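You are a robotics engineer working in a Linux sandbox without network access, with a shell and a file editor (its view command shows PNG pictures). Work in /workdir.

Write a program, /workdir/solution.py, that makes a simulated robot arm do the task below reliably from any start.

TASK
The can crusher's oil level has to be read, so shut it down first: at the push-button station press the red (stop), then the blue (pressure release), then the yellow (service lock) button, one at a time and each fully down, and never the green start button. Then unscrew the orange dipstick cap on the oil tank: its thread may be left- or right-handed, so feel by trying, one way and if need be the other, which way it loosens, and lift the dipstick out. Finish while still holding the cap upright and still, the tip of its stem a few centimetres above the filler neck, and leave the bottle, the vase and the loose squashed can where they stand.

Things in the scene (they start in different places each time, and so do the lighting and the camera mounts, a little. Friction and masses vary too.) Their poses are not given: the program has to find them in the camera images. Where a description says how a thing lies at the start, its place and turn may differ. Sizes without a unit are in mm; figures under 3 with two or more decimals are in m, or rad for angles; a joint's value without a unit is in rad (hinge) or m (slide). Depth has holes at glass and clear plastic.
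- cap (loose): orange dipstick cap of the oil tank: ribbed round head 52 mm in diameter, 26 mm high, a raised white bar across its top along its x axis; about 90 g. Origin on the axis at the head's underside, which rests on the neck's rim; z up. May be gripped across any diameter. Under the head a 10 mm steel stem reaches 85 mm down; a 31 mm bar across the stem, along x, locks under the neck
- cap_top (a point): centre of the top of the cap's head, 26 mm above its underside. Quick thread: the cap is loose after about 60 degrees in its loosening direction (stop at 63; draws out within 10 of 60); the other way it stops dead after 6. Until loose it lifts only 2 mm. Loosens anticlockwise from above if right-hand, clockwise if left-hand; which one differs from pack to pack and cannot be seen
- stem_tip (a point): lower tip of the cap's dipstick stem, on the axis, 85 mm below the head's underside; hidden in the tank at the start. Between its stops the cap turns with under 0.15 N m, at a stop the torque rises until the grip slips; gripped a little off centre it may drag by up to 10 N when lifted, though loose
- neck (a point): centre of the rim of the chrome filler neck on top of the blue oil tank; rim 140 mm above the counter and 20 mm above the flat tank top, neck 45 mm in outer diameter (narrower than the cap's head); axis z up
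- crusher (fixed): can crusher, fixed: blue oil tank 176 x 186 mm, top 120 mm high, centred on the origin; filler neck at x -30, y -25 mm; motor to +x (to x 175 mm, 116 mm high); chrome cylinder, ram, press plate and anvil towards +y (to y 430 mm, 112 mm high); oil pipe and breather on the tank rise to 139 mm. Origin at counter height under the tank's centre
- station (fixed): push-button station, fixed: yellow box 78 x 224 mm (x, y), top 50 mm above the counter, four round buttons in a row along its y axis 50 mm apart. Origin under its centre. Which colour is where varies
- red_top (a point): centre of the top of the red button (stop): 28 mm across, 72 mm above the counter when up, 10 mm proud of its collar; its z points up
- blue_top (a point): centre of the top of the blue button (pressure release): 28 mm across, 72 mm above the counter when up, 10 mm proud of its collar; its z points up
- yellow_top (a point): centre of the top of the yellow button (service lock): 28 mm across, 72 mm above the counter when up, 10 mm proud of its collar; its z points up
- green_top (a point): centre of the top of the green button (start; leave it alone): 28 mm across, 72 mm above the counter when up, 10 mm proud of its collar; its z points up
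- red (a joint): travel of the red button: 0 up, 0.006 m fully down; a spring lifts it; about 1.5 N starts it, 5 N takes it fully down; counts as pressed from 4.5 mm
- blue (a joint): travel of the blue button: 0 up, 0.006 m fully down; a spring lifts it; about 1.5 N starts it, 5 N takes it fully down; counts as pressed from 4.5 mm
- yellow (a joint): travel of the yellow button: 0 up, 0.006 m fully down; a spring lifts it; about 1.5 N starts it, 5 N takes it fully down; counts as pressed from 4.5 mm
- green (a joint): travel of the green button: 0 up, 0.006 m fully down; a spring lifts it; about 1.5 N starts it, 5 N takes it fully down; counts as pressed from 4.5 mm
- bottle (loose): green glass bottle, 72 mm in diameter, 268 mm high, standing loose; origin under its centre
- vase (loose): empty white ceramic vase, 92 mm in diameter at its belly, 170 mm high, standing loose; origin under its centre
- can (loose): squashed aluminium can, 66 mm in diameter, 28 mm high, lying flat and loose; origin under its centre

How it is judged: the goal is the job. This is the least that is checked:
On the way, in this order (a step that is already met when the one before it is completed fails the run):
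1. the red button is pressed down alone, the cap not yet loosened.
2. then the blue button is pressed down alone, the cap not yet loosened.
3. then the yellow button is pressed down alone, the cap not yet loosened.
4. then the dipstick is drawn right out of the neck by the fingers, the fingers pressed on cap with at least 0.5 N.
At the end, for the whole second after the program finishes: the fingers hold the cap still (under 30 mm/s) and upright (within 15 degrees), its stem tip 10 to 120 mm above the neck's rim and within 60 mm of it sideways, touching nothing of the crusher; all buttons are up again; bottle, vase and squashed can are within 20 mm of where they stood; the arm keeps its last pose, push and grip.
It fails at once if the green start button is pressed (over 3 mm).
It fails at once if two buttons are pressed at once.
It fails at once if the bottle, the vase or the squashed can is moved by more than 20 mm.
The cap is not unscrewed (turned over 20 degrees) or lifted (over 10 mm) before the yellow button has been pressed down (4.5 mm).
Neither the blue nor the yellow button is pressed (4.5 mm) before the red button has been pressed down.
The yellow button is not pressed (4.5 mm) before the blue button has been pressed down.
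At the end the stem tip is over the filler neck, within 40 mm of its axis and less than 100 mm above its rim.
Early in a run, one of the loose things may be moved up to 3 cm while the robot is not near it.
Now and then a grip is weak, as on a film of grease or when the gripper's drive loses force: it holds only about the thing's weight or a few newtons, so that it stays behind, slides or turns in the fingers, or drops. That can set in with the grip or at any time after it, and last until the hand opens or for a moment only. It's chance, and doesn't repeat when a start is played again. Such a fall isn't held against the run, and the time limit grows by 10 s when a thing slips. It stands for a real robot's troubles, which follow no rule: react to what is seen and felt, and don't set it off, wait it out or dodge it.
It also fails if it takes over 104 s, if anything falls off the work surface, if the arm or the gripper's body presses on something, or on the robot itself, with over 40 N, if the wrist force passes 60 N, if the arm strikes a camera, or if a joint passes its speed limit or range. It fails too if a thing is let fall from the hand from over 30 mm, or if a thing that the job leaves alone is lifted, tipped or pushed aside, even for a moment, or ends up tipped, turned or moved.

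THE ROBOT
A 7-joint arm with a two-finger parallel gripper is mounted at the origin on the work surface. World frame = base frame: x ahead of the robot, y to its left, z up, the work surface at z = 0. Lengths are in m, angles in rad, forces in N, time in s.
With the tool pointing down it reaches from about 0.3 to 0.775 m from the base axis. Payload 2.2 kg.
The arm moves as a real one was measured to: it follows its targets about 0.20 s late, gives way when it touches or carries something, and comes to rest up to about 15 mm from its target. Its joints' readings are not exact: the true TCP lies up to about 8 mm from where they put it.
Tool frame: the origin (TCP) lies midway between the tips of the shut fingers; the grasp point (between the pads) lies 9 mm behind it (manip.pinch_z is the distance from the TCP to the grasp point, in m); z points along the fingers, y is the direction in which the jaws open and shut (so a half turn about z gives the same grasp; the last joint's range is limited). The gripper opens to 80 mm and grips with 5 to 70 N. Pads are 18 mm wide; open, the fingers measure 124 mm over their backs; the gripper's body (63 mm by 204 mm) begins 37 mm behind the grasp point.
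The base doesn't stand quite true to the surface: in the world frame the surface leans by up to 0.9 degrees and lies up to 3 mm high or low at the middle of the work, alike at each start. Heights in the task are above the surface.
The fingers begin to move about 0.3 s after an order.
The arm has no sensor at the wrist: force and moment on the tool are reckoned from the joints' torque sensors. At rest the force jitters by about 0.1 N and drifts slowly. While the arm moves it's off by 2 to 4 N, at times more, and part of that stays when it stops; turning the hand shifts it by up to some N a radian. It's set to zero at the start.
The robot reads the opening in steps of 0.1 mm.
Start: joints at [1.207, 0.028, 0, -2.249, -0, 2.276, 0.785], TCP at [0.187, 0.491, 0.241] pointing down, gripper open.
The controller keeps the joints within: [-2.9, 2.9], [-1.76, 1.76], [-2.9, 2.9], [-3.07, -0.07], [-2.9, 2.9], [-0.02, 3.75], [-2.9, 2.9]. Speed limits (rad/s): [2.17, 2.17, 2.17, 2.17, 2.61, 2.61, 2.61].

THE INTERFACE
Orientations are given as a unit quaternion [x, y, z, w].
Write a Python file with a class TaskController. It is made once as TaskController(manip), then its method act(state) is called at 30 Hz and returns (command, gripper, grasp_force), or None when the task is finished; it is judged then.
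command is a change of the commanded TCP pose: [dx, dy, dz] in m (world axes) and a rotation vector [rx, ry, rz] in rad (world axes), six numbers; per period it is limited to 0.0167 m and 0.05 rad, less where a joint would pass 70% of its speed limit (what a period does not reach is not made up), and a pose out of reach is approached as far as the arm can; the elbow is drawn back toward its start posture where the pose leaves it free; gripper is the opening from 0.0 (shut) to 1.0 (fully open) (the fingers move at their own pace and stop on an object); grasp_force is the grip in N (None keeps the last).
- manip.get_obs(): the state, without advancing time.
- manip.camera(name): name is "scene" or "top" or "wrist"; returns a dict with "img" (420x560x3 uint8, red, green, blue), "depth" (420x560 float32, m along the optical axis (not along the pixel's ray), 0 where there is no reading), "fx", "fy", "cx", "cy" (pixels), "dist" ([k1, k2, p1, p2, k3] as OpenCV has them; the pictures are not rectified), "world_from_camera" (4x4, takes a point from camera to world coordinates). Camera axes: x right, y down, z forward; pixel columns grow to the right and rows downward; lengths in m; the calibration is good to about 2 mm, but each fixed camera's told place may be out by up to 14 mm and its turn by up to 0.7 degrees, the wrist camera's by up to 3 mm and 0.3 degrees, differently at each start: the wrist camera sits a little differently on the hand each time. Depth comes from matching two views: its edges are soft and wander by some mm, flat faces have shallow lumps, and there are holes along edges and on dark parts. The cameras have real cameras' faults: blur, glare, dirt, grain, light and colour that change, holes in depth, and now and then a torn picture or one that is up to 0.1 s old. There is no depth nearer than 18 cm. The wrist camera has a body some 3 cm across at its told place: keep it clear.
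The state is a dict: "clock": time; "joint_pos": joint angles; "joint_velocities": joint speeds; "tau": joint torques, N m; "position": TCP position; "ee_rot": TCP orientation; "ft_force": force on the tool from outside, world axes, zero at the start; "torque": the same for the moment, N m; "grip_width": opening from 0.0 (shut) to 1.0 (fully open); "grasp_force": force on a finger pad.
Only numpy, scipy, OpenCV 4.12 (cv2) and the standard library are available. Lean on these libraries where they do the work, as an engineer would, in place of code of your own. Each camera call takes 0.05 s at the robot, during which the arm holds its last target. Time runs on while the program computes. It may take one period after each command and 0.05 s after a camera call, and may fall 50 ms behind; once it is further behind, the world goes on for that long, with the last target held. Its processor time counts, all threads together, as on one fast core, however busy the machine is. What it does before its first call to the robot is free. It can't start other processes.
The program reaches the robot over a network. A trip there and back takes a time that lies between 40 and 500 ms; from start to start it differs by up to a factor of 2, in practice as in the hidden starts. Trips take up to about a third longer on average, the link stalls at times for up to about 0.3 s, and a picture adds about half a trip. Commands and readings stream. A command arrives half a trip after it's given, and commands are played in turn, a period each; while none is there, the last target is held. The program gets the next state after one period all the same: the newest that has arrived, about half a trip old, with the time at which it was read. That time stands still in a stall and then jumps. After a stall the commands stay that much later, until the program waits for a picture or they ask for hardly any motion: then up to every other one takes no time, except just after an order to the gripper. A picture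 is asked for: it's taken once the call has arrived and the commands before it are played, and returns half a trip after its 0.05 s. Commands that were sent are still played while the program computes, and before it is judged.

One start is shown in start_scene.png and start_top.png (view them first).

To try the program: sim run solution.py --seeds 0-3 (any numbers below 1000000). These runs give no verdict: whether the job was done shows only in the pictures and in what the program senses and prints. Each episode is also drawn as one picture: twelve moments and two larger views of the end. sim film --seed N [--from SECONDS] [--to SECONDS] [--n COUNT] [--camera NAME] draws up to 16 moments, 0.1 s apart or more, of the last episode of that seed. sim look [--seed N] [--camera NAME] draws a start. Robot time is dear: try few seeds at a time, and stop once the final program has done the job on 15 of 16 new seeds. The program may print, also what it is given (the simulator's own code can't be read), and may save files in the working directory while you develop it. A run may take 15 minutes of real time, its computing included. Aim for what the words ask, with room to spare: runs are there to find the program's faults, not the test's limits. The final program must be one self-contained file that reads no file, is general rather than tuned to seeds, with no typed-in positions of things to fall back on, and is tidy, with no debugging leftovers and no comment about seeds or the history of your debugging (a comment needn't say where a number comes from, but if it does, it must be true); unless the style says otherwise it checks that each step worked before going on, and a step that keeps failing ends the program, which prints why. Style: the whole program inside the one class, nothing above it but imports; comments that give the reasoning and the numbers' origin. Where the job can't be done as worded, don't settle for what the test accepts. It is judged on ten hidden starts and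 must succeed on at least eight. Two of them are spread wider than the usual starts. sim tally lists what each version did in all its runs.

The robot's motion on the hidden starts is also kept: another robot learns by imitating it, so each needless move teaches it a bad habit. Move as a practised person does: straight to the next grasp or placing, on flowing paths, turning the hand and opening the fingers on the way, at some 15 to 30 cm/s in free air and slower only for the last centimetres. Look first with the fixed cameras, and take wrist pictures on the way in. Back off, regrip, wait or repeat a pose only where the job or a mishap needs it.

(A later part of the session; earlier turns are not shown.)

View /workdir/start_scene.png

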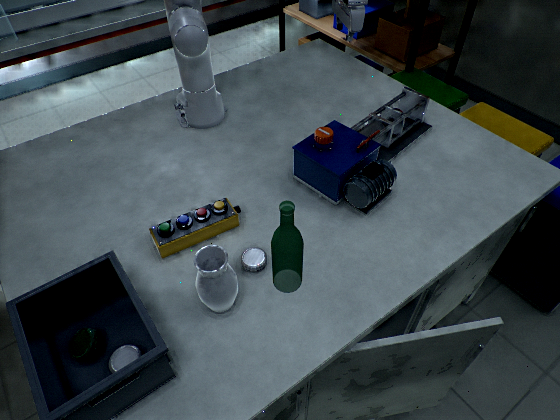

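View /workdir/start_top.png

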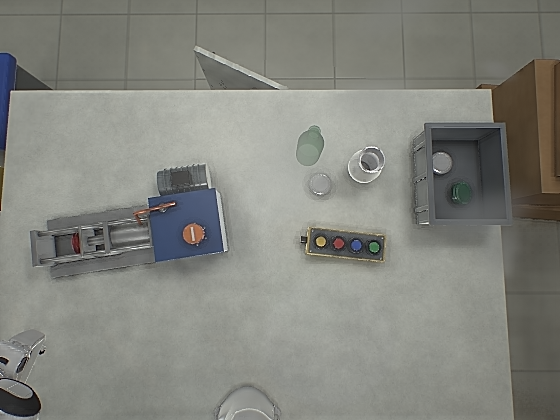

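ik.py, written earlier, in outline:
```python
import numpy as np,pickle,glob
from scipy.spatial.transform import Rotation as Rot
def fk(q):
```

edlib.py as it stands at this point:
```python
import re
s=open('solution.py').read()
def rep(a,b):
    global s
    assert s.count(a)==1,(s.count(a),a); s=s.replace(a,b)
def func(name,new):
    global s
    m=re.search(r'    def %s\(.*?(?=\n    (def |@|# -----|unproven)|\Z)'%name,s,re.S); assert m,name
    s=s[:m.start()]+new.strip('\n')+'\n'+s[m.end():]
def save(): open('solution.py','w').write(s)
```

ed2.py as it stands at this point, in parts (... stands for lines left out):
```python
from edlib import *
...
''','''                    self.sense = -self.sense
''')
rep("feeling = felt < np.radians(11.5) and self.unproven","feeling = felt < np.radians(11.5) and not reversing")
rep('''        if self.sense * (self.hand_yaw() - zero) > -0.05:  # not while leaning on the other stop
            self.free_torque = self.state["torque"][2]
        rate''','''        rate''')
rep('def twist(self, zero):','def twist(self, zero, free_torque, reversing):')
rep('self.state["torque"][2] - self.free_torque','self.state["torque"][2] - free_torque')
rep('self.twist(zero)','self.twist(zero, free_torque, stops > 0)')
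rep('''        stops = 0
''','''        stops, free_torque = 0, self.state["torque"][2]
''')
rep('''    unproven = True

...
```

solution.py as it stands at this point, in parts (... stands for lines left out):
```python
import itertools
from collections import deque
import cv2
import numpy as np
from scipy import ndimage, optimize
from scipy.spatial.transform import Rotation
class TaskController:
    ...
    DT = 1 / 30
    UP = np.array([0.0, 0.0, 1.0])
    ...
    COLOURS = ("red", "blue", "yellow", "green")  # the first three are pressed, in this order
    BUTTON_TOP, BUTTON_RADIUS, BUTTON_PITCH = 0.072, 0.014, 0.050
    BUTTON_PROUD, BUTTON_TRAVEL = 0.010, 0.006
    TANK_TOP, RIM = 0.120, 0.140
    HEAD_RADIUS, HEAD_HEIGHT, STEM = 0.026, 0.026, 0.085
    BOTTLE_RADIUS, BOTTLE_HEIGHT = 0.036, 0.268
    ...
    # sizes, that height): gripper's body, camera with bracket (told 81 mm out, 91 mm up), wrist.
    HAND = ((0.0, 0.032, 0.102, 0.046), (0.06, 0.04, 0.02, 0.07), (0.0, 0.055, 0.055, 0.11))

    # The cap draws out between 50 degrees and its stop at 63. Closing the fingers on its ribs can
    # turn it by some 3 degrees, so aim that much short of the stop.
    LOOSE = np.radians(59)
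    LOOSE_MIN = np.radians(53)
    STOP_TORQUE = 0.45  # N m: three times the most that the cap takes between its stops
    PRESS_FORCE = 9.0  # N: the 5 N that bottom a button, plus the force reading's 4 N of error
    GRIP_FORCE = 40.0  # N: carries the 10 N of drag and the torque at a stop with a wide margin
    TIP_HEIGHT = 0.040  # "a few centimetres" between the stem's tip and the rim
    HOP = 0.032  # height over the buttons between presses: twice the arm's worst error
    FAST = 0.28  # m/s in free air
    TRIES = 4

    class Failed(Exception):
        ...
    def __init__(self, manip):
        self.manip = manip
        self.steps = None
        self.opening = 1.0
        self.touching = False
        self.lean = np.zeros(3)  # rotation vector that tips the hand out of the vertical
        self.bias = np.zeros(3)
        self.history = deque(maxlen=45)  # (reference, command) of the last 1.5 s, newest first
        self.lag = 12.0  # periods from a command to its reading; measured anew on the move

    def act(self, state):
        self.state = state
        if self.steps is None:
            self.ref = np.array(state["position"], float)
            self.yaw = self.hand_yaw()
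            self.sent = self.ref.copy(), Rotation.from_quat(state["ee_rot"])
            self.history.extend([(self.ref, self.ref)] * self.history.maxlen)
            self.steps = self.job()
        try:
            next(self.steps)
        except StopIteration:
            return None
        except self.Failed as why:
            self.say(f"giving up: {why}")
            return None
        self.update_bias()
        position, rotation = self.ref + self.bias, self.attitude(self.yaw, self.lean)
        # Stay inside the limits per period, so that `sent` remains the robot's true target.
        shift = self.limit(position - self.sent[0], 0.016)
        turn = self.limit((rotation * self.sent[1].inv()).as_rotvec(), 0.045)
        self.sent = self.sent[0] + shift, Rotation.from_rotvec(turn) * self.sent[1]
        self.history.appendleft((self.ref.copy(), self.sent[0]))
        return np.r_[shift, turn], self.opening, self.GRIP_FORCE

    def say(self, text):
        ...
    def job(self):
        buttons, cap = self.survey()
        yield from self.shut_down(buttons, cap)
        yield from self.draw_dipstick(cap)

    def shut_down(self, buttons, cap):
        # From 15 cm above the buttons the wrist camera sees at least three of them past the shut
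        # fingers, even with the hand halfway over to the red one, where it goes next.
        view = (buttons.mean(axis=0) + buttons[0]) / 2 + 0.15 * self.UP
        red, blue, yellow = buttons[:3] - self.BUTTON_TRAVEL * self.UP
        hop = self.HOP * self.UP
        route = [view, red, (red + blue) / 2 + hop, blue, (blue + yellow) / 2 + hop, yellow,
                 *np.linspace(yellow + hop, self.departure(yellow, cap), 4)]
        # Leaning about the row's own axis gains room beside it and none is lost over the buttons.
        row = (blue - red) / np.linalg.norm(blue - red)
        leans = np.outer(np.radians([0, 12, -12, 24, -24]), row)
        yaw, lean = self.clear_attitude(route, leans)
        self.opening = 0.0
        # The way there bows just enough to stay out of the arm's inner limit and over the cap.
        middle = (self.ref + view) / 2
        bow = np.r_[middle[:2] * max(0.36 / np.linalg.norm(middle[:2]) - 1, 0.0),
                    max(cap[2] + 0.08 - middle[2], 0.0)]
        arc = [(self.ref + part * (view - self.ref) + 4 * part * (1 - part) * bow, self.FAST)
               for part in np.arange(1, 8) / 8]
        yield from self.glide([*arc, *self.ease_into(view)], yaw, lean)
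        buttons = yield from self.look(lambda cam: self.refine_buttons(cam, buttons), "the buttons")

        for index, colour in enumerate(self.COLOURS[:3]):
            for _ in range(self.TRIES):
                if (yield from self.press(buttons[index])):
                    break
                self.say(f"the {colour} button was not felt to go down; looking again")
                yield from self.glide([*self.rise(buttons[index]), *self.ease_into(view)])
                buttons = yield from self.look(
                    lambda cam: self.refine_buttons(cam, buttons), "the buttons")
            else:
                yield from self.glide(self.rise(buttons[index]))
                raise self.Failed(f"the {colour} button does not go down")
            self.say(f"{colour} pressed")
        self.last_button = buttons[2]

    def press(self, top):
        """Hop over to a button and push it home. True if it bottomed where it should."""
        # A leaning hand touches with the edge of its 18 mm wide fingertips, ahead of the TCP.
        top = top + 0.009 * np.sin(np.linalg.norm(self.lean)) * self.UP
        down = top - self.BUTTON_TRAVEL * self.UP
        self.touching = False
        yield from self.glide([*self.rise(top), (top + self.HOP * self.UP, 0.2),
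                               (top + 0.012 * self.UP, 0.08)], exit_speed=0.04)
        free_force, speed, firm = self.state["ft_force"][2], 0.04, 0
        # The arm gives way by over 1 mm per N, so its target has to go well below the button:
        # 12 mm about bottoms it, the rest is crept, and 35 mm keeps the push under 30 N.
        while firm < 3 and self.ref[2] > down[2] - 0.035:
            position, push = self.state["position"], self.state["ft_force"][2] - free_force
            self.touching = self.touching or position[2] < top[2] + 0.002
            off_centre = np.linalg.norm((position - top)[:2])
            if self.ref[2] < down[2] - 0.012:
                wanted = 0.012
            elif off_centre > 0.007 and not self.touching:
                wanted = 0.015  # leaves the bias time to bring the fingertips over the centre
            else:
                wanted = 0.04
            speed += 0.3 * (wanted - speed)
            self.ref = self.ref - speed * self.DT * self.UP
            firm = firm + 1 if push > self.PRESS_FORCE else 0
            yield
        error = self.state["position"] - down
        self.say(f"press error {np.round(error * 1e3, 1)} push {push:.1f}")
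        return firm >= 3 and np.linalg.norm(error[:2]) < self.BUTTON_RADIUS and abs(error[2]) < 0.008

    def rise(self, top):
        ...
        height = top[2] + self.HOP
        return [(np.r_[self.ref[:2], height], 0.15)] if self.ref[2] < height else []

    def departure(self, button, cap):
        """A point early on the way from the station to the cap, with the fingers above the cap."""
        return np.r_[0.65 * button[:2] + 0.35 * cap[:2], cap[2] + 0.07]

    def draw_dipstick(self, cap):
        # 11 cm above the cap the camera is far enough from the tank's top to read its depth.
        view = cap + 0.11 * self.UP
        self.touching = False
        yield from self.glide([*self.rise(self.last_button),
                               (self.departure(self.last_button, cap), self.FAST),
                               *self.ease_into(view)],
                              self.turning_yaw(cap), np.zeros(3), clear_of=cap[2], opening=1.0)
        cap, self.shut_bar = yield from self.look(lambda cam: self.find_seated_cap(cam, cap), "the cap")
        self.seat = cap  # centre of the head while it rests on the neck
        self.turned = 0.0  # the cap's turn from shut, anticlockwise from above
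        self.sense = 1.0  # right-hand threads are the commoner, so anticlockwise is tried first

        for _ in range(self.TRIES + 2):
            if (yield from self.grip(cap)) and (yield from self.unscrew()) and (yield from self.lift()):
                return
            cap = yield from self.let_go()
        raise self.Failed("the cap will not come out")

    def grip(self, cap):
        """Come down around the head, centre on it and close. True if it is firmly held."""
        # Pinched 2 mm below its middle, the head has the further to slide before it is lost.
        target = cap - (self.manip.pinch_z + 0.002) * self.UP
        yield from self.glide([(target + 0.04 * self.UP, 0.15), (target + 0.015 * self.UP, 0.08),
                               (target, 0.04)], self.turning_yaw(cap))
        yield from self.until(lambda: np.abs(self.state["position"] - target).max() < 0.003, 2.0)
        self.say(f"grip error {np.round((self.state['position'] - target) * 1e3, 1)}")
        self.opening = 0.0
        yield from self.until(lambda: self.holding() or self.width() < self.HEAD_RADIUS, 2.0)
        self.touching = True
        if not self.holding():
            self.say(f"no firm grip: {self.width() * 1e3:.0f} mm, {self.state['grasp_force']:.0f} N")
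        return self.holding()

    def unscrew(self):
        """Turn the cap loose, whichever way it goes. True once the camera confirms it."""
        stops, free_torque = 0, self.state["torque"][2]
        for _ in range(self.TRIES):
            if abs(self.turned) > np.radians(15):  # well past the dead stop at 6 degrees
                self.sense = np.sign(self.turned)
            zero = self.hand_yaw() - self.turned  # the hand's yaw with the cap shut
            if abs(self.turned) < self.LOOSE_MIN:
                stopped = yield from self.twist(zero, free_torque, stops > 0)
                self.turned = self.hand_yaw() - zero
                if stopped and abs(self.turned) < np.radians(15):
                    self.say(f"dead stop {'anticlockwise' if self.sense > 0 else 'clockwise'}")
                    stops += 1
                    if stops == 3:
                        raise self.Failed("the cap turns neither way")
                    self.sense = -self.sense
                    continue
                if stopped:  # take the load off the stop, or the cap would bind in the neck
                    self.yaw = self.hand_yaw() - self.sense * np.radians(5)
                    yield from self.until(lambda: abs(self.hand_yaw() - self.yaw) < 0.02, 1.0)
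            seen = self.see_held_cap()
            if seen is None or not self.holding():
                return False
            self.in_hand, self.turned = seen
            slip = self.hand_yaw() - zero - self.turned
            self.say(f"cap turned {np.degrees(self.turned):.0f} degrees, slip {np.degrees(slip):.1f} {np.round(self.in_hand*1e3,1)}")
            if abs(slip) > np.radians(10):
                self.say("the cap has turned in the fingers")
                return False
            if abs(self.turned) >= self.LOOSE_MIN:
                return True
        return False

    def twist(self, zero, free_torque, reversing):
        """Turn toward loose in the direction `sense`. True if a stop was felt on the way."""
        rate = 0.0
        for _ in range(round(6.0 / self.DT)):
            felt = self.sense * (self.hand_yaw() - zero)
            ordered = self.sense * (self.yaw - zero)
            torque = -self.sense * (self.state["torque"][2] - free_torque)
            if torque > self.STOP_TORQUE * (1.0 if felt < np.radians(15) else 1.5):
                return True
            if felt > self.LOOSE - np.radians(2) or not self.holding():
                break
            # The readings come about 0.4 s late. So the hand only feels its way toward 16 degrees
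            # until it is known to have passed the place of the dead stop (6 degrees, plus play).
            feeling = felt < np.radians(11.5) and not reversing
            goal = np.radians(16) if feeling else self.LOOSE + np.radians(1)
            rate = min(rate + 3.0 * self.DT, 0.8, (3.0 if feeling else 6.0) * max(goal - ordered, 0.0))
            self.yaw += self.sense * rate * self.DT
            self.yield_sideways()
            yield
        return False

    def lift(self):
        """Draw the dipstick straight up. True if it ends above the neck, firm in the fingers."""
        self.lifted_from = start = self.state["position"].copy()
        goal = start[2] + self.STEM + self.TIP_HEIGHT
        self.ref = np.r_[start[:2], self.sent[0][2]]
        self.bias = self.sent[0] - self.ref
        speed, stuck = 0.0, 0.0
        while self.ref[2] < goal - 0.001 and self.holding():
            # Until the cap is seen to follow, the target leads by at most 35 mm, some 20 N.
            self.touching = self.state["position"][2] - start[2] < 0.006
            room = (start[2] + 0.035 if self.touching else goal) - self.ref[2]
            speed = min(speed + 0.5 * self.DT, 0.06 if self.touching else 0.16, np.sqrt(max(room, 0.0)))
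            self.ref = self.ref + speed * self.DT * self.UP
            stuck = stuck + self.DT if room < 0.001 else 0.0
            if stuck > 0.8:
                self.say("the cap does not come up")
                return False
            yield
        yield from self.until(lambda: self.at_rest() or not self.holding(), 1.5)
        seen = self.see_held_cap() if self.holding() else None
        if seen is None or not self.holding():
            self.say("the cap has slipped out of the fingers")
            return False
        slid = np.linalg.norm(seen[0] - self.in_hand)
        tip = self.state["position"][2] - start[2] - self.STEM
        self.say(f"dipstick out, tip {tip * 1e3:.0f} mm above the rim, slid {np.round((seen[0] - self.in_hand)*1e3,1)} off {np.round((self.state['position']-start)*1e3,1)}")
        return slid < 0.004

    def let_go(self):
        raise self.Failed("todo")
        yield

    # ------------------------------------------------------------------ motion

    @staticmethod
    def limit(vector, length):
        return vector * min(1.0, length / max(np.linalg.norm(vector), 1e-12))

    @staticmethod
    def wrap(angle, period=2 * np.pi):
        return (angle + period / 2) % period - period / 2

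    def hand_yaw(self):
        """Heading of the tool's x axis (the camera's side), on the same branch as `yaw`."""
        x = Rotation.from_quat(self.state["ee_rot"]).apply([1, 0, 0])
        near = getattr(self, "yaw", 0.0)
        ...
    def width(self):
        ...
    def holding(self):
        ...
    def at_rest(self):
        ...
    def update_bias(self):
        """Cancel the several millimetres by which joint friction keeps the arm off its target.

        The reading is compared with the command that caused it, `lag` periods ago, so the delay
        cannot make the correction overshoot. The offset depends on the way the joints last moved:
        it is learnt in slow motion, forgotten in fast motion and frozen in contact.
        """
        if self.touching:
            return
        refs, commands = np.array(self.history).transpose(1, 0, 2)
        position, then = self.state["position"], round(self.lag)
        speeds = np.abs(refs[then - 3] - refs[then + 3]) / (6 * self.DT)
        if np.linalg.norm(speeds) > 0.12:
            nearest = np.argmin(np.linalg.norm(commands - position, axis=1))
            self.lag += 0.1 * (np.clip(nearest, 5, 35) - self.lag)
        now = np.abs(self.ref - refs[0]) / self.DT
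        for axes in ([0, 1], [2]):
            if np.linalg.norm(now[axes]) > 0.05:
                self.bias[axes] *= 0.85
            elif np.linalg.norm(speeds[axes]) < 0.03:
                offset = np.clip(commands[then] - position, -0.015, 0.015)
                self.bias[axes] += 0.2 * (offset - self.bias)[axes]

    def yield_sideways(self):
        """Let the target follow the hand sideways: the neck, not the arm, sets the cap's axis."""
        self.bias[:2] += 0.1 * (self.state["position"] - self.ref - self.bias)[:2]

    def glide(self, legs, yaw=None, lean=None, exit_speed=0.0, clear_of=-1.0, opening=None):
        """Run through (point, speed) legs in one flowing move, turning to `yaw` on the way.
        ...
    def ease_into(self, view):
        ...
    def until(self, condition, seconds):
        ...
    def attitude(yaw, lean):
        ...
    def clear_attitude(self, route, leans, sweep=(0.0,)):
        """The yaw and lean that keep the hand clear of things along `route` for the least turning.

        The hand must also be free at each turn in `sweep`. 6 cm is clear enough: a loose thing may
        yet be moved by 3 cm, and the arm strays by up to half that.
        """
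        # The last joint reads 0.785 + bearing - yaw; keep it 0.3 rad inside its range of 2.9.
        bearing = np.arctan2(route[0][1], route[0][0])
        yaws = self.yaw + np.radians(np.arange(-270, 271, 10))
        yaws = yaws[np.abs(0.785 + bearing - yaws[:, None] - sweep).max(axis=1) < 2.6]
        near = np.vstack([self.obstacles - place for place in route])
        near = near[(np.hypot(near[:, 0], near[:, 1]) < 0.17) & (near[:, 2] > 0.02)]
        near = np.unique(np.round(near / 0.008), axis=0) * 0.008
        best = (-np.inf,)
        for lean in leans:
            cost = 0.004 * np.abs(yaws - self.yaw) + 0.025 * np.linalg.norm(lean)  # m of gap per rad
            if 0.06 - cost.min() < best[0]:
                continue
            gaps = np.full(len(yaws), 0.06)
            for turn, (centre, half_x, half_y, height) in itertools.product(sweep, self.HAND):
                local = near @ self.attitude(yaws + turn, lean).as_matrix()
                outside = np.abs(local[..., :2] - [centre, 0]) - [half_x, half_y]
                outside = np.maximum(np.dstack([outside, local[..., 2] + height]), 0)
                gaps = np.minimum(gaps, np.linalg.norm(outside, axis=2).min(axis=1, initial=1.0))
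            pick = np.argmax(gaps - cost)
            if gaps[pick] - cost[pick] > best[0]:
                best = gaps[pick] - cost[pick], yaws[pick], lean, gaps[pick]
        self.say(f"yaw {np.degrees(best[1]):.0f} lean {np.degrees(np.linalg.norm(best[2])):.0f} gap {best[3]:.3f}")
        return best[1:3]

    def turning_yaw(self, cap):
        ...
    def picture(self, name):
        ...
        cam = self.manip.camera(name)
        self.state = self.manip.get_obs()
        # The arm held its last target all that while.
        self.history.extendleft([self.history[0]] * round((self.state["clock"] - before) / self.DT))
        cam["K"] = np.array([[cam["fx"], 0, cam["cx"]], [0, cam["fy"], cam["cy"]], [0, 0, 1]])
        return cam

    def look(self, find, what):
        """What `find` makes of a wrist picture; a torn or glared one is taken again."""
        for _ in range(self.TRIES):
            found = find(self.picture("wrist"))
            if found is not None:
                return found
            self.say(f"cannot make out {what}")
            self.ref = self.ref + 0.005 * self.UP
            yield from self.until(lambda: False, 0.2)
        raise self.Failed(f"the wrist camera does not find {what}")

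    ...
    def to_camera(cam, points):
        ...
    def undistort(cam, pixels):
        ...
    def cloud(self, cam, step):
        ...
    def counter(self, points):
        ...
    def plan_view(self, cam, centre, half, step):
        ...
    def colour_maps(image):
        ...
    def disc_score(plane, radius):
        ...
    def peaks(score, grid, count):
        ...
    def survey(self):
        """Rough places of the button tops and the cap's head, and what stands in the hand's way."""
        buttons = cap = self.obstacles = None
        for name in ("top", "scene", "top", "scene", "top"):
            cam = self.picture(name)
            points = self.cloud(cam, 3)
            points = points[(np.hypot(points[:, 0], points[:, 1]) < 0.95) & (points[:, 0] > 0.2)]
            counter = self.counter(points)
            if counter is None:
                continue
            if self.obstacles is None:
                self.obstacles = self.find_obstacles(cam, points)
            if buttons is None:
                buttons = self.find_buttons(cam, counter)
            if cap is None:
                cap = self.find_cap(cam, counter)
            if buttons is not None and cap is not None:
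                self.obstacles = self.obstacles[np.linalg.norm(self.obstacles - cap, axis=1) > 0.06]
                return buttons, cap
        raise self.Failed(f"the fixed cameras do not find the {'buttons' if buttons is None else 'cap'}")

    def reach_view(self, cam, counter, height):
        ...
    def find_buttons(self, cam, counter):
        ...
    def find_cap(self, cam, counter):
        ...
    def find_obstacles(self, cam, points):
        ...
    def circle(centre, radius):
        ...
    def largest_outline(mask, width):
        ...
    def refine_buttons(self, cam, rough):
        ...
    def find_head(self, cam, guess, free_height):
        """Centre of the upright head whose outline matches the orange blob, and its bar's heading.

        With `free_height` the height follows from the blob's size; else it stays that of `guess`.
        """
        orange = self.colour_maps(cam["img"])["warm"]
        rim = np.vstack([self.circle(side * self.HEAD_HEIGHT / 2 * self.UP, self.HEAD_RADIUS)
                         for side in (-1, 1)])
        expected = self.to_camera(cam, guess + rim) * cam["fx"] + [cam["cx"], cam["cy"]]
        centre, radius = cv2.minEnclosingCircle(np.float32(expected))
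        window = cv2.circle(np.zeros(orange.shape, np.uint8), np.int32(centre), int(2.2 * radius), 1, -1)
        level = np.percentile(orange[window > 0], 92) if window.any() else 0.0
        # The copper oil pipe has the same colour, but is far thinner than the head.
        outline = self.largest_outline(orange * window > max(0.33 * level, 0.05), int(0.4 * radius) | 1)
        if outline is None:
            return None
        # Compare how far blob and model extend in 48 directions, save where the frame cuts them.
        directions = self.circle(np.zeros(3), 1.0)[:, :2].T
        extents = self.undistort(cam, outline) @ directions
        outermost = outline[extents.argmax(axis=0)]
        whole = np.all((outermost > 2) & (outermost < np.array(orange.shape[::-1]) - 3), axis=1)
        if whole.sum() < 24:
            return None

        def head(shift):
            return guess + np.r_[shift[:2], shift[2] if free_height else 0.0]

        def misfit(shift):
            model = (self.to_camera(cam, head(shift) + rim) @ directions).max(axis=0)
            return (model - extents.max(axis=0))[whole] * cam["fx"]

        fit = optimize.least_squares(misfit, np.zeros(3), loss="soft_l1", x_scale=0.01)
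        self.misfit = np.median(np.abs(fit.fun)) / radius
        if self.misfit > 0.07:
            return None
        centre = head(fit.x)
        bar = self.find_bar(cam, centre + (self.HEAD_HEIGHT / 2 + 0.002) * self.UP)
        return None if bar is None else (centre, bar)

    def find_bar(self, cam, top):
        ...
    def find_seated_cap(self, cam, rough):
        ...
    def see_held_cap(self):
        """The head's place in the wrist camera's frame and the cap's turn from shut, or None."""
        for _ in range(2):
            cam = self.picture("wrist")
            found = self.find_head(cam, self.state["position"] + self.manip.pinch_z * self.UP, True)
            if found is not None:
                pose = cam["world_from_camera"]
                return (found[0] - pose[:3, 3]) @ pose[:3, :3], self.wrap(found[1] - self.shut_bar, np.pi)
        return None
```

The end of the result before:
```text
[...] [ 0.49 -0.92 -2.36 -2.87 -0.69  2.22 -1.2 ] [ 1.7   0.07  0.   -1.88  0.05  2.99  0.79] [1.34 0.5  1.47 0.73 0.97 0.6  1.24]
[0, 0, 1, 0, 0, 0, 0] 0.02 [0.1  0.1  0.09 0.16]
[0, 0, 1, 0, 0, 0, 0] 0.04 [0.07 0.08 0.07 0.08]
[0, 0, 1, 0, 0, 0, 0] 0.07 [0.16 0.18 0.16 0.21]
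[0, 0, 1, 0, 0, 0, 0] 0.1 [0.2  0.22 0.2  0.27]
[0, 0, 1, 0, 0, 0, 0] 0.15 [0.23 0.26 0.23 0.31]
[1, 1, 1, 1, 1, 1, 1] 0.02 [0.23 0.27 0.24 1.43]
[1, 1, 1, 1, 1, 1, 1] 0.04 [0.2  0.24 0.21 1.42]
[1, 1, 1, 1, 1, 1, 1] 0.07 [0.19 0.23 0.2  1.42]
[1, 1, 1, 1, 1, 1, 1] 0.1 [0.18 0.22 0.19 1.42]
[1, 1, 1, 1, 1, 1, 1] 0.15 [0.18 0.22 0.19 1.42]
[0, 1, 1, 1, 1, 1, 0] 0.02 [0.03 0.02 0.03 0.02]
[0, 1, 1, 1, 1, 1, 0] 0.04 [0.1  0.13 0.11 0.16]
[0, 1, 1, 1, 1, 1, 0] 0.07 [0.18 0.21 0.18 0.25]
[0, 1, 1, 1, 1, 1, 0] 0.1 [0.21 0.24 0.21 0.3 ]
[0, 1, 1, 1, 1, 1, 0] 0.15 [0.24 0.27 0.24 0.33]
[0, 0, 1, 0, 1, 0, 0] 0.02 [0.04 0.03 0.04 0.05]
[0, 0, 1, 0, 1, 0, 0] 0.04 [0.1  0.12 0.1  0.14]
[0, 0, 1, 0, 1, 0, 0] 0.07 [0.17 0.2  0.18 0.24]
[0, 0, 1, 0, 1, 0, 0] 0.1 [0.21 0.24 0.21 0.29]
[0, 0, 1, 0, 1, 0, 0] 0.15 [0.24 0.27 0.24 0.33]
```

```bash
cd /workdir; cat > ik2.py <<'E'
from ik import *
from solution import TaskController as T
import itertools,sys
from multiprocessing import Pool
W=np.array([0,1,1,1,1,1,0])
def run(a):
    rmid,st,yaw,lean,late=a
    s=T(None);s.ref=fk(Q0)[0];s.yaw=1.207;q=Q0.copy();Q=[q]
    b=np.r_[st,.072];view=b+[0,0,.15];middle=(s.ref+view)/2
    bow=np.r_[middle[:2]*max(rmid/np.linalg.norm(middle[:2])-1,0),0]
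    arc=[(s.ref+u*(view-s.ref)+4*u*(1-u)*bow,.28) for u in np.arange(1,8)/8];L=np.array([0,-np.radians(lean),0]);cap=np.array([.45,.12,.153]);y=np.radians(yaw)
    for g in (lambda:s.glide([*arc,*s.ease_into(view)],y,None if late else L),lambda:s.glide([(b+[0,0,.03],.2),(b,.04)],None,L),lambda:s.until(lambda:0,2),
              lambda:s.glide([*s.rise(b),(s.departure(b,cap),.28),*s.ease_into(cap+[0,0,.11])],np.clip(y,0,2.4),np.zeros(3),clear_of=.153)):
        for _ in g(): q=step(q,s.ref,s.attitude(s.yaw,s.lean).as_matrix(),.022,W);Q.append(q)
    Q=np.array(Q);return np.abs(Q[:,2]).max(),(np.abs(np.diff(Q,axis=0))*30/VM).max(),np.abs(Q[:,6]).max(),Q[:,3].min(),Q[:,5].max()
if __name__=='__main__':
    S=[(.53,-.38),(.39,-.47),(.33,-.5),(.35,-.15),(.6,-.2),(.45,-.3)]
    for rmid,(yaw,lean,late) in itertools.product((.36,.42,.48),((69,0,0),(160,0,0),(-30,0,0),(79,24,0),(79,24,1),(150,24,1))):
        with Pool(4) as p: R=p.map(run,[(rmid,st,yaw,lean,late) for st in S])
        print(rmid,yaw,lean,late,' | '.join('%.1f %.2f %.1f %.2f %.1f'%r for r in R))
E
OMP_NUM_THREADS=1 python3 ik2.py
```

```text
0.36 69 0 0 0.7 0.45 1.2 -2.79 2.5 | 0.7 0.35 1.5 -2.79 2.5 | 0.8 0.35 1.6 -2.79 2.6 | 0.6 0.34 0.9 -2.84 2.9 | 0.5 0.38 0.9 -2.62 2.5 | 0.7 0.32 1.2 -2.77 2.7
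0.36 160 0 0 0.9 0.59 2.8 -2.79 2.5 | 1.0 0.60 3.1 -2.79 2.5 | 1.0 0.60 3.2 -2.79 2.6 | 0.7 0.49 2.5 -2.84 2.9 | 0.6 0.55 2.5 -2.62 2.5 | 0.9 0.56 2.8 -2.77 2.6
0.36 -30 0 0 0.5 0.45 1.0 -2.79 2.5 | 0.6 0.35 1.0 -2.79 2.5 | 0.6 0.33 1.0 -2.80 2.6 | 0.4 0.31 1.1 -2.85 2.9 | 0.4 0.38 1.1 -2.62 2.5 | 0.5 0.30 1.0 -2.78 2.7
0.36 79 24 0 1.1 1.01 2.0 -2.90 2.9 | 2.3 1.46 1.6 -2.91 2.9 | 2.3 0.93 1.7 -2.91 2.8 | 2.1 2.52 1.6 -3.05 3.5 | 0.7 0.61 1.6 -2.72 3.1 | 2.5 2.27 1.5 -2.91 3.2
0.36 79 24 1 0.7 0.45 1.9 -2.79 2.9 | 0.8 0.37 2.3 -2.79 2.8 | 0.8 0.37 2.4 -2.79 2.8 | 0.7 2.09 2.9 -2.97 3.1 | 0.6 0.38 1.4 -2.62 3.1 | 0.7 0.57 2.3 -2.77 3.0
0.36 150 24 1 0.8 0.56 3.1 -2.79 2.9 | 0.9 0.57 3.5 -2.79 2.8 | 1.0 0.57 3.6 -2.79 2.7 | 0.9 2.59 4.1 -2.98 3.1 | 0.6 0.52 2.7 -2.62 3.1 | 0.9 0.64 3.6 -2.77 3.0
0.42 69 0 0 0.6 0.37 1.2 -2.64 2.5 | 0.7 0.30 1.5 -2.63 2.5 | 0.7 0.31 1.6 -2.63 2.6 | 0.6 0.33 0.9 -2.79 2.9 | 0.5 0.38 0.9 -2.62 2.5 | 0.6 0.30 1.2 -2.60 2.7
0.42 160 0 0 0.7 0.53 2.8 -2.64 2.5 | 0.8 0.51 3.1 -2.63 2.5 | 0.8 0.50 3.2 -2.63 2.6 | 0.7 0.46 2.5 -2.79 2.9 | 0.6 0.55 2.5 -2.62 2.5 | 0.8 0.50 2.8 -2.60 2.6
0.42 -30 0 0 0.5 0.37 1.0 -2.64 2.5 | 0.6 0.30 1.0 -2.63 2.5 | 0.6 0.30 1.0 -2.63 2.6 | 0.4 0.31 1.1 -2.79 2.9 | 0.4 0.37 1.1 -2.62 2.5 | 0.5 0.30 1.0 -2.60 2.7
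0.42 79 24 0 0.8 0.64 2.0 -2.74 2.9 | 1.1 0.70 2.4 -2.75 2.8 | 1.3 0.80 2.5 -2.75 2.7 | 2.1 2.52 1.6 -3.01 3.5 | 0.7 0.61 1.6 -2.72 3.1 | 1.2 0.73 2.4 -2.75 2.9
0.42 79 24 1 0.6 0.37 1.8 -2.64 2.9 | 0.7 0.36 2.2 -2.67 2.8 | 0.8 0.36 2.4 -2.73 2.8 | 0.7 2.03 2.9 -2.97 3.1 | 0.6 0.38 1.4 -2.62 3.1 | 0.7 0.56 2.3 -2.68 3.0
0.42 150 24 1 0.7 0.51 3.1 -2.64 2.9 | 0.8 0.49 3.5 -2.67 2.8 | 0.8 0.48 3.6 -2.73 2.8 | 0.8 2.33 4.1 -2.97 3.1 | 0.6 0.52 2.7 -2.62 3.1 | 0.7 0.61 3.5 -2.68 3.0
0.48 69 0 0 0.5 0.31 1.2 -2.48 2.5 | 0.6 0.30 1.4 -2.53 2.5 | 0.6 0.30 1.6 -2.59 2.6 | 0.5 0.33 0.9 -2.79 2.9 | 0.5 0.31 0.9 -2.45 2.5 | 0.6 0.30 1.2 -2.49 2.7
0.48 160 0 0 0.6 0.49 2.7 -2.48 2.5 | 0.6 0.46 3.0 -2.53 2.5 | 0.6 0.46 3.1 -2.59 2.6 | 0.6 0.46 2.5 -2.79 2.9 | 0.5 0.51 2.4 -2.45 2.5 | 0.6 0.47 2.7 -2.49 2.7
0.48 -30 0 0 0.5 0.31 1.0 -2.48 2.5 | 0.5 0.30 1.0 -2.53 2.5 | 0.6 0.30 1.0 -2.59 2.6 | 0.4 0.32 1.1 -2.79 2.9 | 0.4 0.31 1.1 -2.45 2.5 | 0.5 0.30 1.0 -2.49 2.7
0.48 79 24 0 0.6 0.49 2.0 -2.57 2.9 | 0.7 0.48 2.3 -2.68 2.8 | 0.8 0.47 2.4 -2.73 2.7 | 2.1 2.52 1.6 -3.01 3.5 | 0.5 0.49 1.6 -2.55 3.1 | 0.9 0.70 2.4 -2.68 2.9
0.48 79 24 1 0.5 0.33 1.8 -2.55 2.9 | 0.7 0.36 2.2 -2.67 2.8 | 0.8 0.36 2.3 -2.73 2.8 | 0.6 1.94 2.9 -2.97 3.1 | 0.5 0.35 1.4 -2.49 3.1 | 0.7 0.53 2.2 -2.67 3.1
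0.48 150 24 1 0.6 0.46 3.1 -2.55 2.9 | 0.7 0.44 3.5 -2.67 2.8 | 0.8 0.43 3.6 -2.73 2.8 | 0.7 2.09 4.1 -2.97 3.1 | 0.5 0.48 2.6 -2.49 3.1 | 0.7 0.57 3.5 -2.67 3.1
```

```bash
cd /workdir; cat > ed5.py <<'E'
from edlib import *
rep('''        # The way there bows just enough to stay out of the arm's inner limit and over the cap.
''','''        # The way there bows over the cap and around the base. Passing much closer to the base
        # than 0.45 m makes the elbow swing over, faster than the joints may follow.
''')
rep('max(0.36 / np.linalg','max(0.45 / np.linalg')
rep('''        leans = np.outer(np.radians([0, 12, -12, 24, -24]), row)
''','''        leans = np.outer(np.radians([0, 12, -12, 24, -24]), row)
        # But a lean must not bring the wrist, 0.22 m up the tool, inside those 0.45 m either.
        wrists = buttons[:, None] + Rotation.from_rotvec(leans).apply(0.22 * self.UP)
        radii = np.linalg.norm(wrists[..., :2], axis=2).min(axis=0)
        leans = leans[radii >= min(radii[0], 0.45)]
''')
rep('''        # The last joint reads 0.785 + bearing - yaw; keep it 0.3 rad inside its range of 2.9.
        bearing = np.arctan2(route[0][1], route[0][0])
        yaws = self.yaw + np.radians(np.arange(-270, 271, 10))
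        yaws = yaws[np.abs(0.785 + bearing - yaws[:, None] - sweep).max(axis=1) < 2.6]
''','''        # With the tool upright the last joint reads 0.785 + bearing - yaw. It stays 0.35 rad inside
        # its range of 2.9, and further for a lean, which can shift it by over twice its own angle.
        bearings = np.add.outer([np.arctan2(y, x) for x, y, _ in route], sweep).ravel()
        all_yaws = self.yaw + np.radians(np.arange(-270, 271, 10))
        last_joint = np.abs(0.785 + bearings - all_yaws[:, None]).max(axis=1)
''')
rep('''            cost = 0.004''','''            yaws = all_yaws[last_joint + 2.3 * np.linalg.norm(lean) < 2.55]
            cost = 0.004''')
func('yield_sideways','''
    def regain_target(self):
        """Make up for commands that the robot cut short at a joint's limit.

        They are lost for good, and show as a miss beyond what friction explains (15 mm, 2 degrees).
        """
        def astray():
            turn = Rotation.from_quat(self.state["ee_rot"]) * self.sent[1].inv()
            return np.linalg.norm(self.state["position"] - self.sent[0]) > 0.016 or turn.magnitude() > 0.05

        yield from self.until(lambda: not astray(), 0.6)
        if astray():
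            self.say("the arm is off its target; correcting")
            goal, lean = self.ref, self.lean
            self.sent = self.state["position"].copy(), Rotation.from_quat(self.state["ee_rot"])
            self.ref, self.bias = self.sent[0], np.zeros(3)
            self.lean = (self.sent[1] * self.attitude(self.yaw, np.zeros(3)).inv()).as_rotvec()
            yield from self.glide([(goal, 0.04)], lean=lean)
''')
rep('''            self.yield_sideways()
''','')
rep('''            if found is not None:
                return found
''','''            if found is not None:
                yield from self.regain_target()
                return found
''')
rep('-0.015, 0.015)','-0.02, 0.02)')
func('draw_dipstick','''
    def draw_dipstick(self, cap, last_button):
        # 11 cm above the cap the camera is far enough from the tank's top to read its depth.
        legs = [*self.rise(last_button), (self.departure(last_button, cap), self.FAST),
                *self.ease_into(cap + 0.11 * self.UP)]
        yield from self.glide(legs, self.turning_yaw(cap), np.zeros(3), clear_of=cap[2], opening=1.0)
        # `seat` is the head's centre while it rests on the neck, `shut_bar` its bar's heading then.
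        self.seat, self.shut_bar = yield from self.look(self.find_seated_cap, cap, "the cap")
        cap = self.seat
        for _ in range(self.TRIES):
            raised = cap[2] - self.seat[2]  # more than nothing only after a fall
            if ((yield from self.grip(cap)) and (raised > 0 or (yield from self.unscrew()))
                    and (yield from self.lift(raised))):
                return
            yield from self.let_go()
            cap, bar = yield from self.look(self.find_cap_again, self.seat, "the cap on its neck")
            self.turned = self.wrap(bar - self.shut_bar, np.pi)
            self.say(f"cap found again {np.round((cap-self.seat)*1e3,1)} turned {np.degrees(self.turned):.0f}")
        raise self.Failed("the cap will not come out")
''')
rep('yield from self.shut_down(buttons, cap)\n        yield from self.draw_dipstick(cap)','buttons = yield from self.shut_down(buttons, cap)\n        yield from self.draw_dipstick(cap, buttons[2])')
rep('        self.last_button = buttons[2]\n','        return buttons\n')
rep('self.look(lambda cam: self.refine_buttons(cam, buttons), "the buttons")','self.look(self.refine_buttons, buttons, "the buttons")')
rep('''self.look(
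                    lambda cam: self.refine_buttons(cam, buttons), "the buttons")''','self.look(self.refine_buttons, buttons, "the buttons")')
rep('def look(self, find, what)','def look(self, find, guess, what)'); rep('find(self.picture("wrist"))','find(self.picture("wrist"), guess)')
rep('''        self.touching = False
        yield from self.glide([*self.rise(top)''','''        yield from self.glide([*self.rise(top)''')
rep('''        error = self.state["position"] - down
''','''        self.touching = False
        error = self.state["position"] - down
''')
rep('''
    def act(self''','''        self.turned = 0.0  # the cap's turn from shut, anticlockwise from above
        self.sense = 1.0  # right-hand threads are the commoner, so anticlockwise is tried first

    def act(self''')
func('grip','''
    def grip(self, cap):
        """Come down around the head, centre on it and close. True if it is firmly held."""
        # Pinched 2 mm below its middle, the head has the further to slide before it is lost.
        target = cap - (self.manip.pinch_z + 0.002) * self.UP
        legs = [(target + height * self.UP, speed) for height, speed in ((0.04, 0.18), (0.015, 0.09))
                if self.ref[2] > target[2] + height]
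        yield from self.glide([*legs, (target, 0.045)], self.turning_yaw(cap))
        # The fingers start 0.3 s after the order, by when the last 4 mm have been covered.
        yield from self.until(lambda: np.abs(self.state["position"] - target).max() < 0.004
                              and abs(self.hand_yaw() - self.yaw) < 0.03, 2.0)
        self.free_force, self.free_torque = self.state["ft_force"], self.state["torque"][2]
        self.opening = 0.0
        yield from self.until(lambda: self.width() < 2 * self.HEAD_RADIUS + 0.005, 2.0)
        self.touching = True
        yield from self.until(self.holding, 0.3)  # the last millimetres, and the force building up
        self.grip_height, self.in_hand = self.state["position"][2], None
        self.say(f"grip error {np.round((self.state['position'] - target) * 1e3, 1)}")
        return self.check_grip()

    def check_grip(self):
        if not self.holding():
            self.say(f"weak grip: {self.state['grasp_force']:.0f} N at {self.width() * 1e3:.0f} mm")
        return self.holding()
''')
func('unscrew','''
    def unscrew(self):
        """Turn the cap loose, whichever way it goes. True once it has got there."""
        dead_stops = 0
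        for _ in range(self.TRIES):
            if abs(self.turned) > self.PAST_DEAD_STOP:
                self.sense = np.sign(self.turned)
            zero = self.hand_yaw() - self.turned  # the hand's yaw with the cap shut
            if abs(self.turned) < self.LOOSE_MIN:
                stopped = yield from self.twist(zero, feel=dead_stops == 0)
                self.turned = self.hand_yaw() - zero
                if stopped and abs(self.turned) < self.PAST_DEAD_STOP:
                    self.say(f"dead stop {'anticlockwise' if self.sense > 0 else 'clockwise'}")
                    dead_stops += 1
                    if dead_stops == 3:
                        raise self.Failed("the cap turns neither way")
                    self.sense = -self.sense
                    continue
                if stopped:  # take the load off the stop, or the cap would bind in the neck
                    self.yaw = self.hand_yaw() - self.sense * np.radians(5)
                    yield from self.until(lambda: abs(self.hand_yaw() - self.yaw) < 0.02, 1.0)
            if not self.check_grip():
                return False
            # A cap that turns in the fingers feels just like one that unscrews, so look at its bar.
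            self.in_hand, turned = self.see_held_cap()
            felt = self.hand_yaw() - zero
            self.turned = felt if turned is None else turned
            self.say(f"cap turned {np.degrees(self.turned):.0f} degrees, hand {np.degrees(felt):.0f}")
            if abs(felt - self.turned) > np.radians(10):
                self.say("the cap has turned in the fingers")
                return False
            if abs(self.turned) >= self.LOOSE_MIN:
                return self.check_grip()
        return False
''')
rep('def twist(self, zero, free_torque, reversing):','def twist(self, zero, feel):')
rep('self.state["torque"][2] - free_torque','self.state["torque"][2] - self.free_torque')
rep('feeling = felt < np.radians(11.5) and not reversing','feeling = feel and felt < np.radians(11.5)')
rep('(1.0 if felt < np.radians(15) else 1.5)','(1.0 if felt < self.PAST_DEAD_STOP else 1.5)')
rep('''    STOP_TORQUE =''','''    PAST_DEAD_STOP = np.radians(15)  # its 6 degrees, and what the grip and the stop give under load
    STOP_TORQUE =''')
func('lift','''
    def lift(self, raised):
        """Draw the dipstick straight up. True if it ends above the neck, firm in the fingers.

        Exactly above the neck, a cap that slips falls back into it and can be gripped again.
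        """
        start = self.state["position"].copy()
        seated = start[2] - raised
        goal = seated + self.STEM + self.TIP_HEIGHT
        self.ref = np.r_[start[:2], self.ref[2]]
        speed, stuck = 0.0, 0.0
        while self.ref[2] < goal - 0.001 and self.holding():
            # Until the cap is seen to follow, the target leads by at most 35 mm, some 20 N.
            self.touching = self.state["position"][2] - start[2] < 0.006
            room = (start[2] + 0.035 if self.touching else goal) - self.ref[2]
            speed = min(speed + 0.4 * self.DT, 0.06 if self.touching else 0.14, np.sqrt(max(room, 0.0)))
            self.ref = self.ref + speed * self.DT * self.UP
            stuck = stuck + self.DT if room < 0.001 else 0.0
            if stuck > 0.8 or np.linalg.norm(self.state["ft_force"] - self.free_force) > self.PULL_LIMIT:
                self.say("the cap does not come up")
                self.ref = np.r_[start[:2], self.state["position"][2]]
                return False
            yield
        yield from self.until(lambda: self.at_rest() or not self.holding(), 1.5)
        if not self.check_grip():
            return False
        in_hand = self.see_held_cap()[0]
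        if in_hand is not None and self.in_hand is not None:
            self.say(f"slid {np.round((in_hand - self.in_hand)*1e3,1)} off {np.round((self.state['position']-start)*1e3,1)}")
            if np.linalg.norm(in_hand - self.in_hand) > 0.005:
                self.say("the cap has slid in the fingers")
                return False
        tip = self.state["position"][2] - seated - self.STEM
        if abs(tip - self.TIP_HEIGHT) > 0.02 or not self.check_grip():
            return False
        self.say(f"done: the dipstick is out, its tip {tip * 1e3:.0f} mm above the neck")
        return True
''')
rep('''    GRIP_FORCE =''','''    PULL_LIMIT = 22.0  # N: twice the drag of a loose cap
    GRIP_FORCE =''')
func('let_go','''
    def let_go(self):
        """Open the hand for a new grip, after lowering a cap that is still in it into the neck."""
        start_force = max(self.state["ft_force"][2], self.free_force[2])
        while (self.ref[2] > self.grip_height and self.width() > 0.004
               and self.state["ft_force"][2] - start_force < 7.0):
            self.ref = self.ref - 0.06 * self.DT * self.UP
            yield
        yield from self.until(lambda: False, self.lag * self.DT / 2)
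        self.opening = 1.0
        yield from self.until(lambda: self.width() > 0.075 and self.at_rest(), 2.0)
        self.touching = False
''')
func('see_held_cap','''
    def find_cap_again(self, cam, seat):
        """The cap after a slip: back on its seat, or higher up if its cross bar has caught."""
        for raised in (0.0, 0.03):
            found = self.find_head(cam, seat + raised * self.UP, free_height=True)
            if found is None or np.linalg.norm((found[0] - seat)[:2]) > self.HEAD_RADIUS:
                continue
            return found if found[0][2] - seat[2] > 0.012 else self.find_head(cam, seat, free_height=False)
        return None

    def see_held_cap(self):
        """The head's place in the wrist camera's frame and the cap's turn from shut.

        Both are None if two pictures fail to show them; the feel of the hand must do then.
        """
        for _ in range(2):
            cam = self.picture("wrist")
            found = self.find_head(cam, self.state["position"] + self.manip.pinch_z * self.UP, True)
            if found is not None:
                pose = cam["world_from_camera"]
                return (found[0] - pose[:3, 3]) @ pose[:3, :3], self.wrap(found[1] - self.shut_bar, np.pi)
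        self.say("cannot make out the cap in the fingers")
        return None, None
''')
a=s.index('        # Compare how far blob'); b=s.index('        centre = head(fit.x)')
import edlib
edlib.s=edlib.s
S=edlib.s;a=S.index('        # Compare how far blob'); b=S.index('        centre = head(fit.x)')
edlib.s=S[:a]+'''        margin = 0.25 * radius  # closing the gaps also joins the blob to a nearby edge of the frame
        outline = outline[np.all((outline > margin) & (outline < np.array(warm.shape[::-1]) - margin), axis=1)]
        if len(outline) < 2 * radius:
            return None
        directions = self.circle(np.zeros(3), 1.0)[:, :2].T
        extents = self.undistort(cam, outline[::3]) @ directions

        def head(shift):
            return guess + shift * [1, 1, free_height]

        def misfit(shift):
            """Pixels by which each outline point lies outside the head's convex outline."""
            model = (self.to_camera(cam, head(shift) + rim) @ directions).max(axis=0)
            return (extents - model).max(axis=1) * cam["fx"]

        # The second pass all but ignores what is left over: reflections on the fingers, glare.
        fit = optimize.least_squares(misfit, np.zeros(3), loss="soft_l1", x_scale=0.01, max_nfev=25)
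        fit = optimize.least_squares(misfit, fit.x, loss="cauchy", f_scale=1.5, x_scale=0.01, max_nfev=15)
        self.misfit = np.mean(np.abs(fit.fun) < 1 + 0.04 * radius)
        if self.misfit < 0.55:
            return None
'''+S[b:]
rep('''        orange = self.colour_maps(cam["img"])["warm"]''','''        warm = self.colour_maps(cam["img"])["warm"]''')
rep('np.zeros(orange.shape, np.uint8)','np.zeros(warm.shape, np.uint8)');rep('np.percentile(orange[window','np.percentile(warm[window');rep('orange * window > max(0.33','warm * window > max(0.36')
save()
E
python3 ed5.py; python3 t3.py 0;  python3 t1.py | grep -E "yaw|seated|settle|stop|end" | cut -c1-130
```

```text
data/r_1799225521690.pkl
  13.2 (array([ -6. ,   2.1, 116.8]), 'bar-yaw -83.1') misfit 1.000 [7.3 5.5] w 80.0 f 0.0
  18.8 (array([  0.3,   0.3, -12.1]), 'bar-yaw -82.3') misfit 0.930 [4.4 3. ] w 51.4 f 6.8
  19.2 (array([  0.3,   0.4, -12.2]), 'bar-yaw -83.0') misfit 0.930 [4.4 3. ] w 51.0 f 40.0
data/r_1799225525097.pkl
  14.0 (array([  2.1,  18.8, 102.3]), 'bar-yaw -56.8') misfit 0.776 [7.1 7. ] w 80.0 f 0.0
  19.5 (array([  2.3,   0.1, -13.3]), 'bar-yaw -57.2') misfit 0.898 [7.2 5.3] w 51.1 f 39.8
  21.5 (array([ 0. , -0.2, -8.4]), 'bar-yaw -57.4') misfit 0.898 [8.5 7.5] w 51.1 f 39.9
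  21.6 (array([ 0.1, -0.1, -8.8]), 'bar-yaw -57.4') misfit 0.864 [8.2 7.5] w 51.1 f 39.9
data/r_1799225525294.pkl
  13.2 (array([  3.9,  12.1, 103.5]), 'bar-yaw -78.8') misfit 0.988 [7.1 7.7] w 80.0 f 0.0
  18.5 (array([  0.2,   0.5, -13.5]), 'bar-yaw -80.5') misfit 0.912 [6.9 8.9] w 51.1 f 39.6
  20.7 (array([  0.6,   0.5, -14.7]), 'bar-yaw 89.8') misfit 0.870 [ 7.6 10.2] w 51.1 f 39.7
  20.9 (array([  0.5,   0.4, -14.7]), 'bar-yaw -81.2') misfit 0.894 [7.5 9.9] w 51.1 f 39.7
data/r_1799225526946.pkl
  15.4 (array([  3.2,  10.5, 108.5]), 'bar-yaw 40.8') misfit 0.835 [9.2 7.8] w 80.0 f 0.0
  20.8 (array([ 1.5,  0.2, -7.4]), 'bar-yaw 40.1') misfit 0.950 [6.8 6.9] w 51.0 f 40.0
  23.1 (array([ 0.7,  0.2, -7.2]), 'bar-yaw 40.4') misfit 0.900 [7.3 7.5] w 51.0 f 40.0
  23.4 (array([ 0.7,  0.2, -7.1]), 'bar-yaw 40.3') misfit 0.884 [7.5 7.7] w 51.0 f 40.0
  23.7 (array([ 0.7,  0.1, -7.1]), 'bar-yaw 40.3') misfit 0.901 [7.4 7.6] w 51.0 f 40.0
data/r_1799226118982.pkl
  14.3 (array([  8.9,  12.5, 104.1]), 'bar-yaw -77.8') misfit 0.723 [10.4  7.9] w 80.0 f 0.0
  20.0 (array([  0.3,  -0.6, -13.4]), 'bar-yaw -79.1') misfit 0.938 [7.4 5.2] w 51.1 f 39.7
  22.3 (array([-2. , -1. , -8.8]), 'bar-yaw -79.5') misfit 0.888 [14.7  6.8] w 51.1 f 39.8
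  22.5 (array([-2.1, -1. , -8.7]), 'bar-yaw -78.5') misfit 0.853 [14.7  6.8] w 51.1 f 39.8
  25.7 (array([ -0.1,  -0.4, -12.5]), 'bar-yaw -80.6') misfit 0.912 [7.6 5.2] w 51.1 f 39.8
  28.1 (array([-2.4, -0.8, -7.1]), 'bar-yaw -79.5') misfit 0.888 [14.8  7. ] w 51.1 f 39.8
  29.2 (array([ -3.7,   1.6, 123.5]), 'bar-yaw -52.5') misfit 1.000 [15.6  8.5] w 53.7 f 0.0
  30.7 (array([ -2.7,   1.2, 116.5]), 'bar-yaw -53.5') misfit 0.688 [10.8  8.6] w 80.0 f 0.0
data/r_1799226124285.pkl
  13.6 (array([-12.7,   3.1, 104.8]), 'bar-yaw -58.8') misfit 0.988 [7.9 5.4] w 80.0 f 0.0
  18.7 (array([  0.5,   1.1, -13. ]), 'bar-yaw -58.9') misfit 0.947 [9.2 4.5] w 51.1 f 39.5
  20.7 (array([  0.2,   1.1, -12.7]), 'bar-yaw -59.0') misfit 0.947 [8.8 5.7] w 51.1 f 39.7
  20.9 (array([  0.5,   1.1, -12.9]), 'bar-yaw -58.0') misfit 0.947 [8.8 5.7] w 51.1 f 39.7
  24.0 (array([  0.4,   1. , -12.9]), 'bar-yaw -58.9') misfit 0.947 [8.2 4.6] w 51.1 f 39.7
  26.3 (array([  0.5,   1. , -11.5]), 'bar-yaw -59.0') misfit 0.930 [8.7 5.7] w 51.1 f 39.7
  27.4 (array([ -0.5,  -0.2, 118.3]), 'bar-yaw -67.0') misfit 1.000 [8.9 6.8] w 53.7 f 0.0
  28.8 (array([  0.9,  -0.1, 115.4]), 'bar-yaw -67.0') misfit 0.877 [7.6 6.7] w 80.0 f 0.0
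data/r_1799226128047.pkl
  13.8 (array([ 11.9,   1. , 113.9]), 'bar-yaw -62.1') misfit 0.976 [7.6 7. ] w 80.0 f 0.0
  19.4 (array([  0.8,  -1.1, -13.7]), 'bar-yaw -63.0') misfit 0.956 [6.8 4.5] w 51.1 f 39.6
  21.5 (array([  2.3,  -1.2, -16.6]), 'bar-yaw -63.5') misfit 0.704 [7.7 5.1] w 51.1 f 39.7
  21.8 (array([  2.3,  -1.2, -16.7]), 'bar-yaw -63.5') misfit 0.704 [7.9 5.2] w 51.1 f 39.7
  24.9 (array([  2.9,  -1.3, -17.7]), 'bar-yaw -62.3') misfit 0.889 [7.4 4.3] w 51.1 f 39.7
  27.2 (array([  2.5,  -1.6, -14.2]), 'bar-yaw -62.5') misfit 0.699 [7.2 4.9] w 51.1 f 39.7
  28.4 (array([ -4.7,  -1.9, 116.9]), 'bar-yaw -61.5') misfit 1.000 [8.9 7.6] w 53.7 f 0.0
  29.8 (array([ -3.8,  -1.9, 115.8]), 'bar-yaw -62.5') misfit 0.840 [8.7 7.8] w 80.0 f 0.0
data/r_1799226233516.pkl
  16.0 (array([-14.3,  28.7, 104. ]), 'bar-yaw 85.2') misfit 0.988 [8.9 7.7] w 80.0 f 0.0
  16.9 (array([  2.5,  14.8, 105.4]), 'bar-yaw 86.7') misfit 0.824 [9.4 8.4] w 80.0 f 0.0
  0.0 s  yaw 69 lean 0 gap 0.060
  0.0 s  yaw 69 lean 0 gap 0.060
  0.0 s  yaw 129 lean 0 gap 0.060
  0.0 s  yaw 69 lean 0 gap 0.060
  0.0 s  yaw 139 lean 0 gap 0.059
  0.0 s  yaw 69 lean 0 gap 0.060
  0.0 s  yaw 139 lean 0 gap 0.052
  0.0 s  yaw 69 lean 0 gap 0.060
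  0.0 s  yaw 79 lean 24 gap 0.031
  0.0 s  yaw 69 lean 0 gap 0.060
  0.0 s  yaw 69 lean 0 gap 0.060
  0.0 s  yaw 69 lean 0 gap 0.060
  0.0 s  yaw 69 lean 0 gap 0.060
  0.0 s  yaw 69 lean 0 gap 0.060
  0.0 s  yaw 69 lean 0 gap 0.060
  0.0 s  yaw 69 lean 0 gap 0.060
seated (array([0.4618, 0.0406, 0.1533]), np.float64(0.3141592653589793)) 0.7906976744186046 (np.float64(4.726961923220046), np.flo
seated (array([0.4625, 0.0407, 0.154 ]), np.float64(0.29670597283903605)) 0.9642857142857143 (np.float64(7.3979069781768105), np.f
settle (array([0.4607, 0.0411, 0.1522]), np.float64(18.0), array([-0.0022,  0.0041, -0.0377])) 1.0 (np.float64(9.27010466725189), 
settle (array([0.4596, 0.0422, 0.1541]), np.float64(17.0), array([-0.0022,  0.0053,  0.0093])) 0.741 (np.float64(9.177024932946045
stop (array([0.4604, 0.0419, 0.1534]), np.float64(30.0), array([-0.0017,  0.0044,  0.0086])) 0.952 (np.float64(8.372416072915785),
stop (array([0.463 , 0.0438, 0.1538]), np.float64(130.0), array([0.0023, 0.0021, 0.0081])) 0.95 (np.float64(8.237571624730139), np
end (array([0.4645, 0.0418, 0.2673]), np.float64(133.0), array([0.0018, 0.0024, 0.0072])) 0.95 (np.float64(9.574917325397589), np.
seated (array([ 0.495 , -0.022 ,  0.1537]), np.float64(2.8448866807507573)) 1.0 (np.float64(5.973062392845397), np.float64(4.72815
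seated (array([ 0.4956, -0.0215,  0.1539]), np.float64(2.8448866807507573)) 0.9753086419753086 (np.float64(8.153180829003219), np.
settle (array([ 0.4935, -0.0222,  0.1502]), np.float64(163.0), array([ 0.0009,  0.0048, -0.0382])) 1.0 (np.float64(11.221962492879
settle (array([ 0.4933, -0.0217,  0.1521]), np.float64(163.0), array([-0.0014,  0.0055,  0.009 ])) 0.992 (np.float64(9.42896081389
stop (array([ 0.4946, -0.0217,  0.1555]), np.float64(173.0), array([0.0024, 0.0064, 0.0114])) 0.938 (np.float64(7.18135726075439),
stop (array([ 0.4939, -0.0199,  0.1537]), np.float64(90.0), array([ 0.006 , -0.0009,  0.0089])) 0.69 (np.float64(11.46299414766896
end (array([ 0.4974, -0.0272,  0.2746]), np.float64(93.0), array([ 0.0059, -0.0011,  0.0088])) 0.977 (np.float64(11.10413806949994
```

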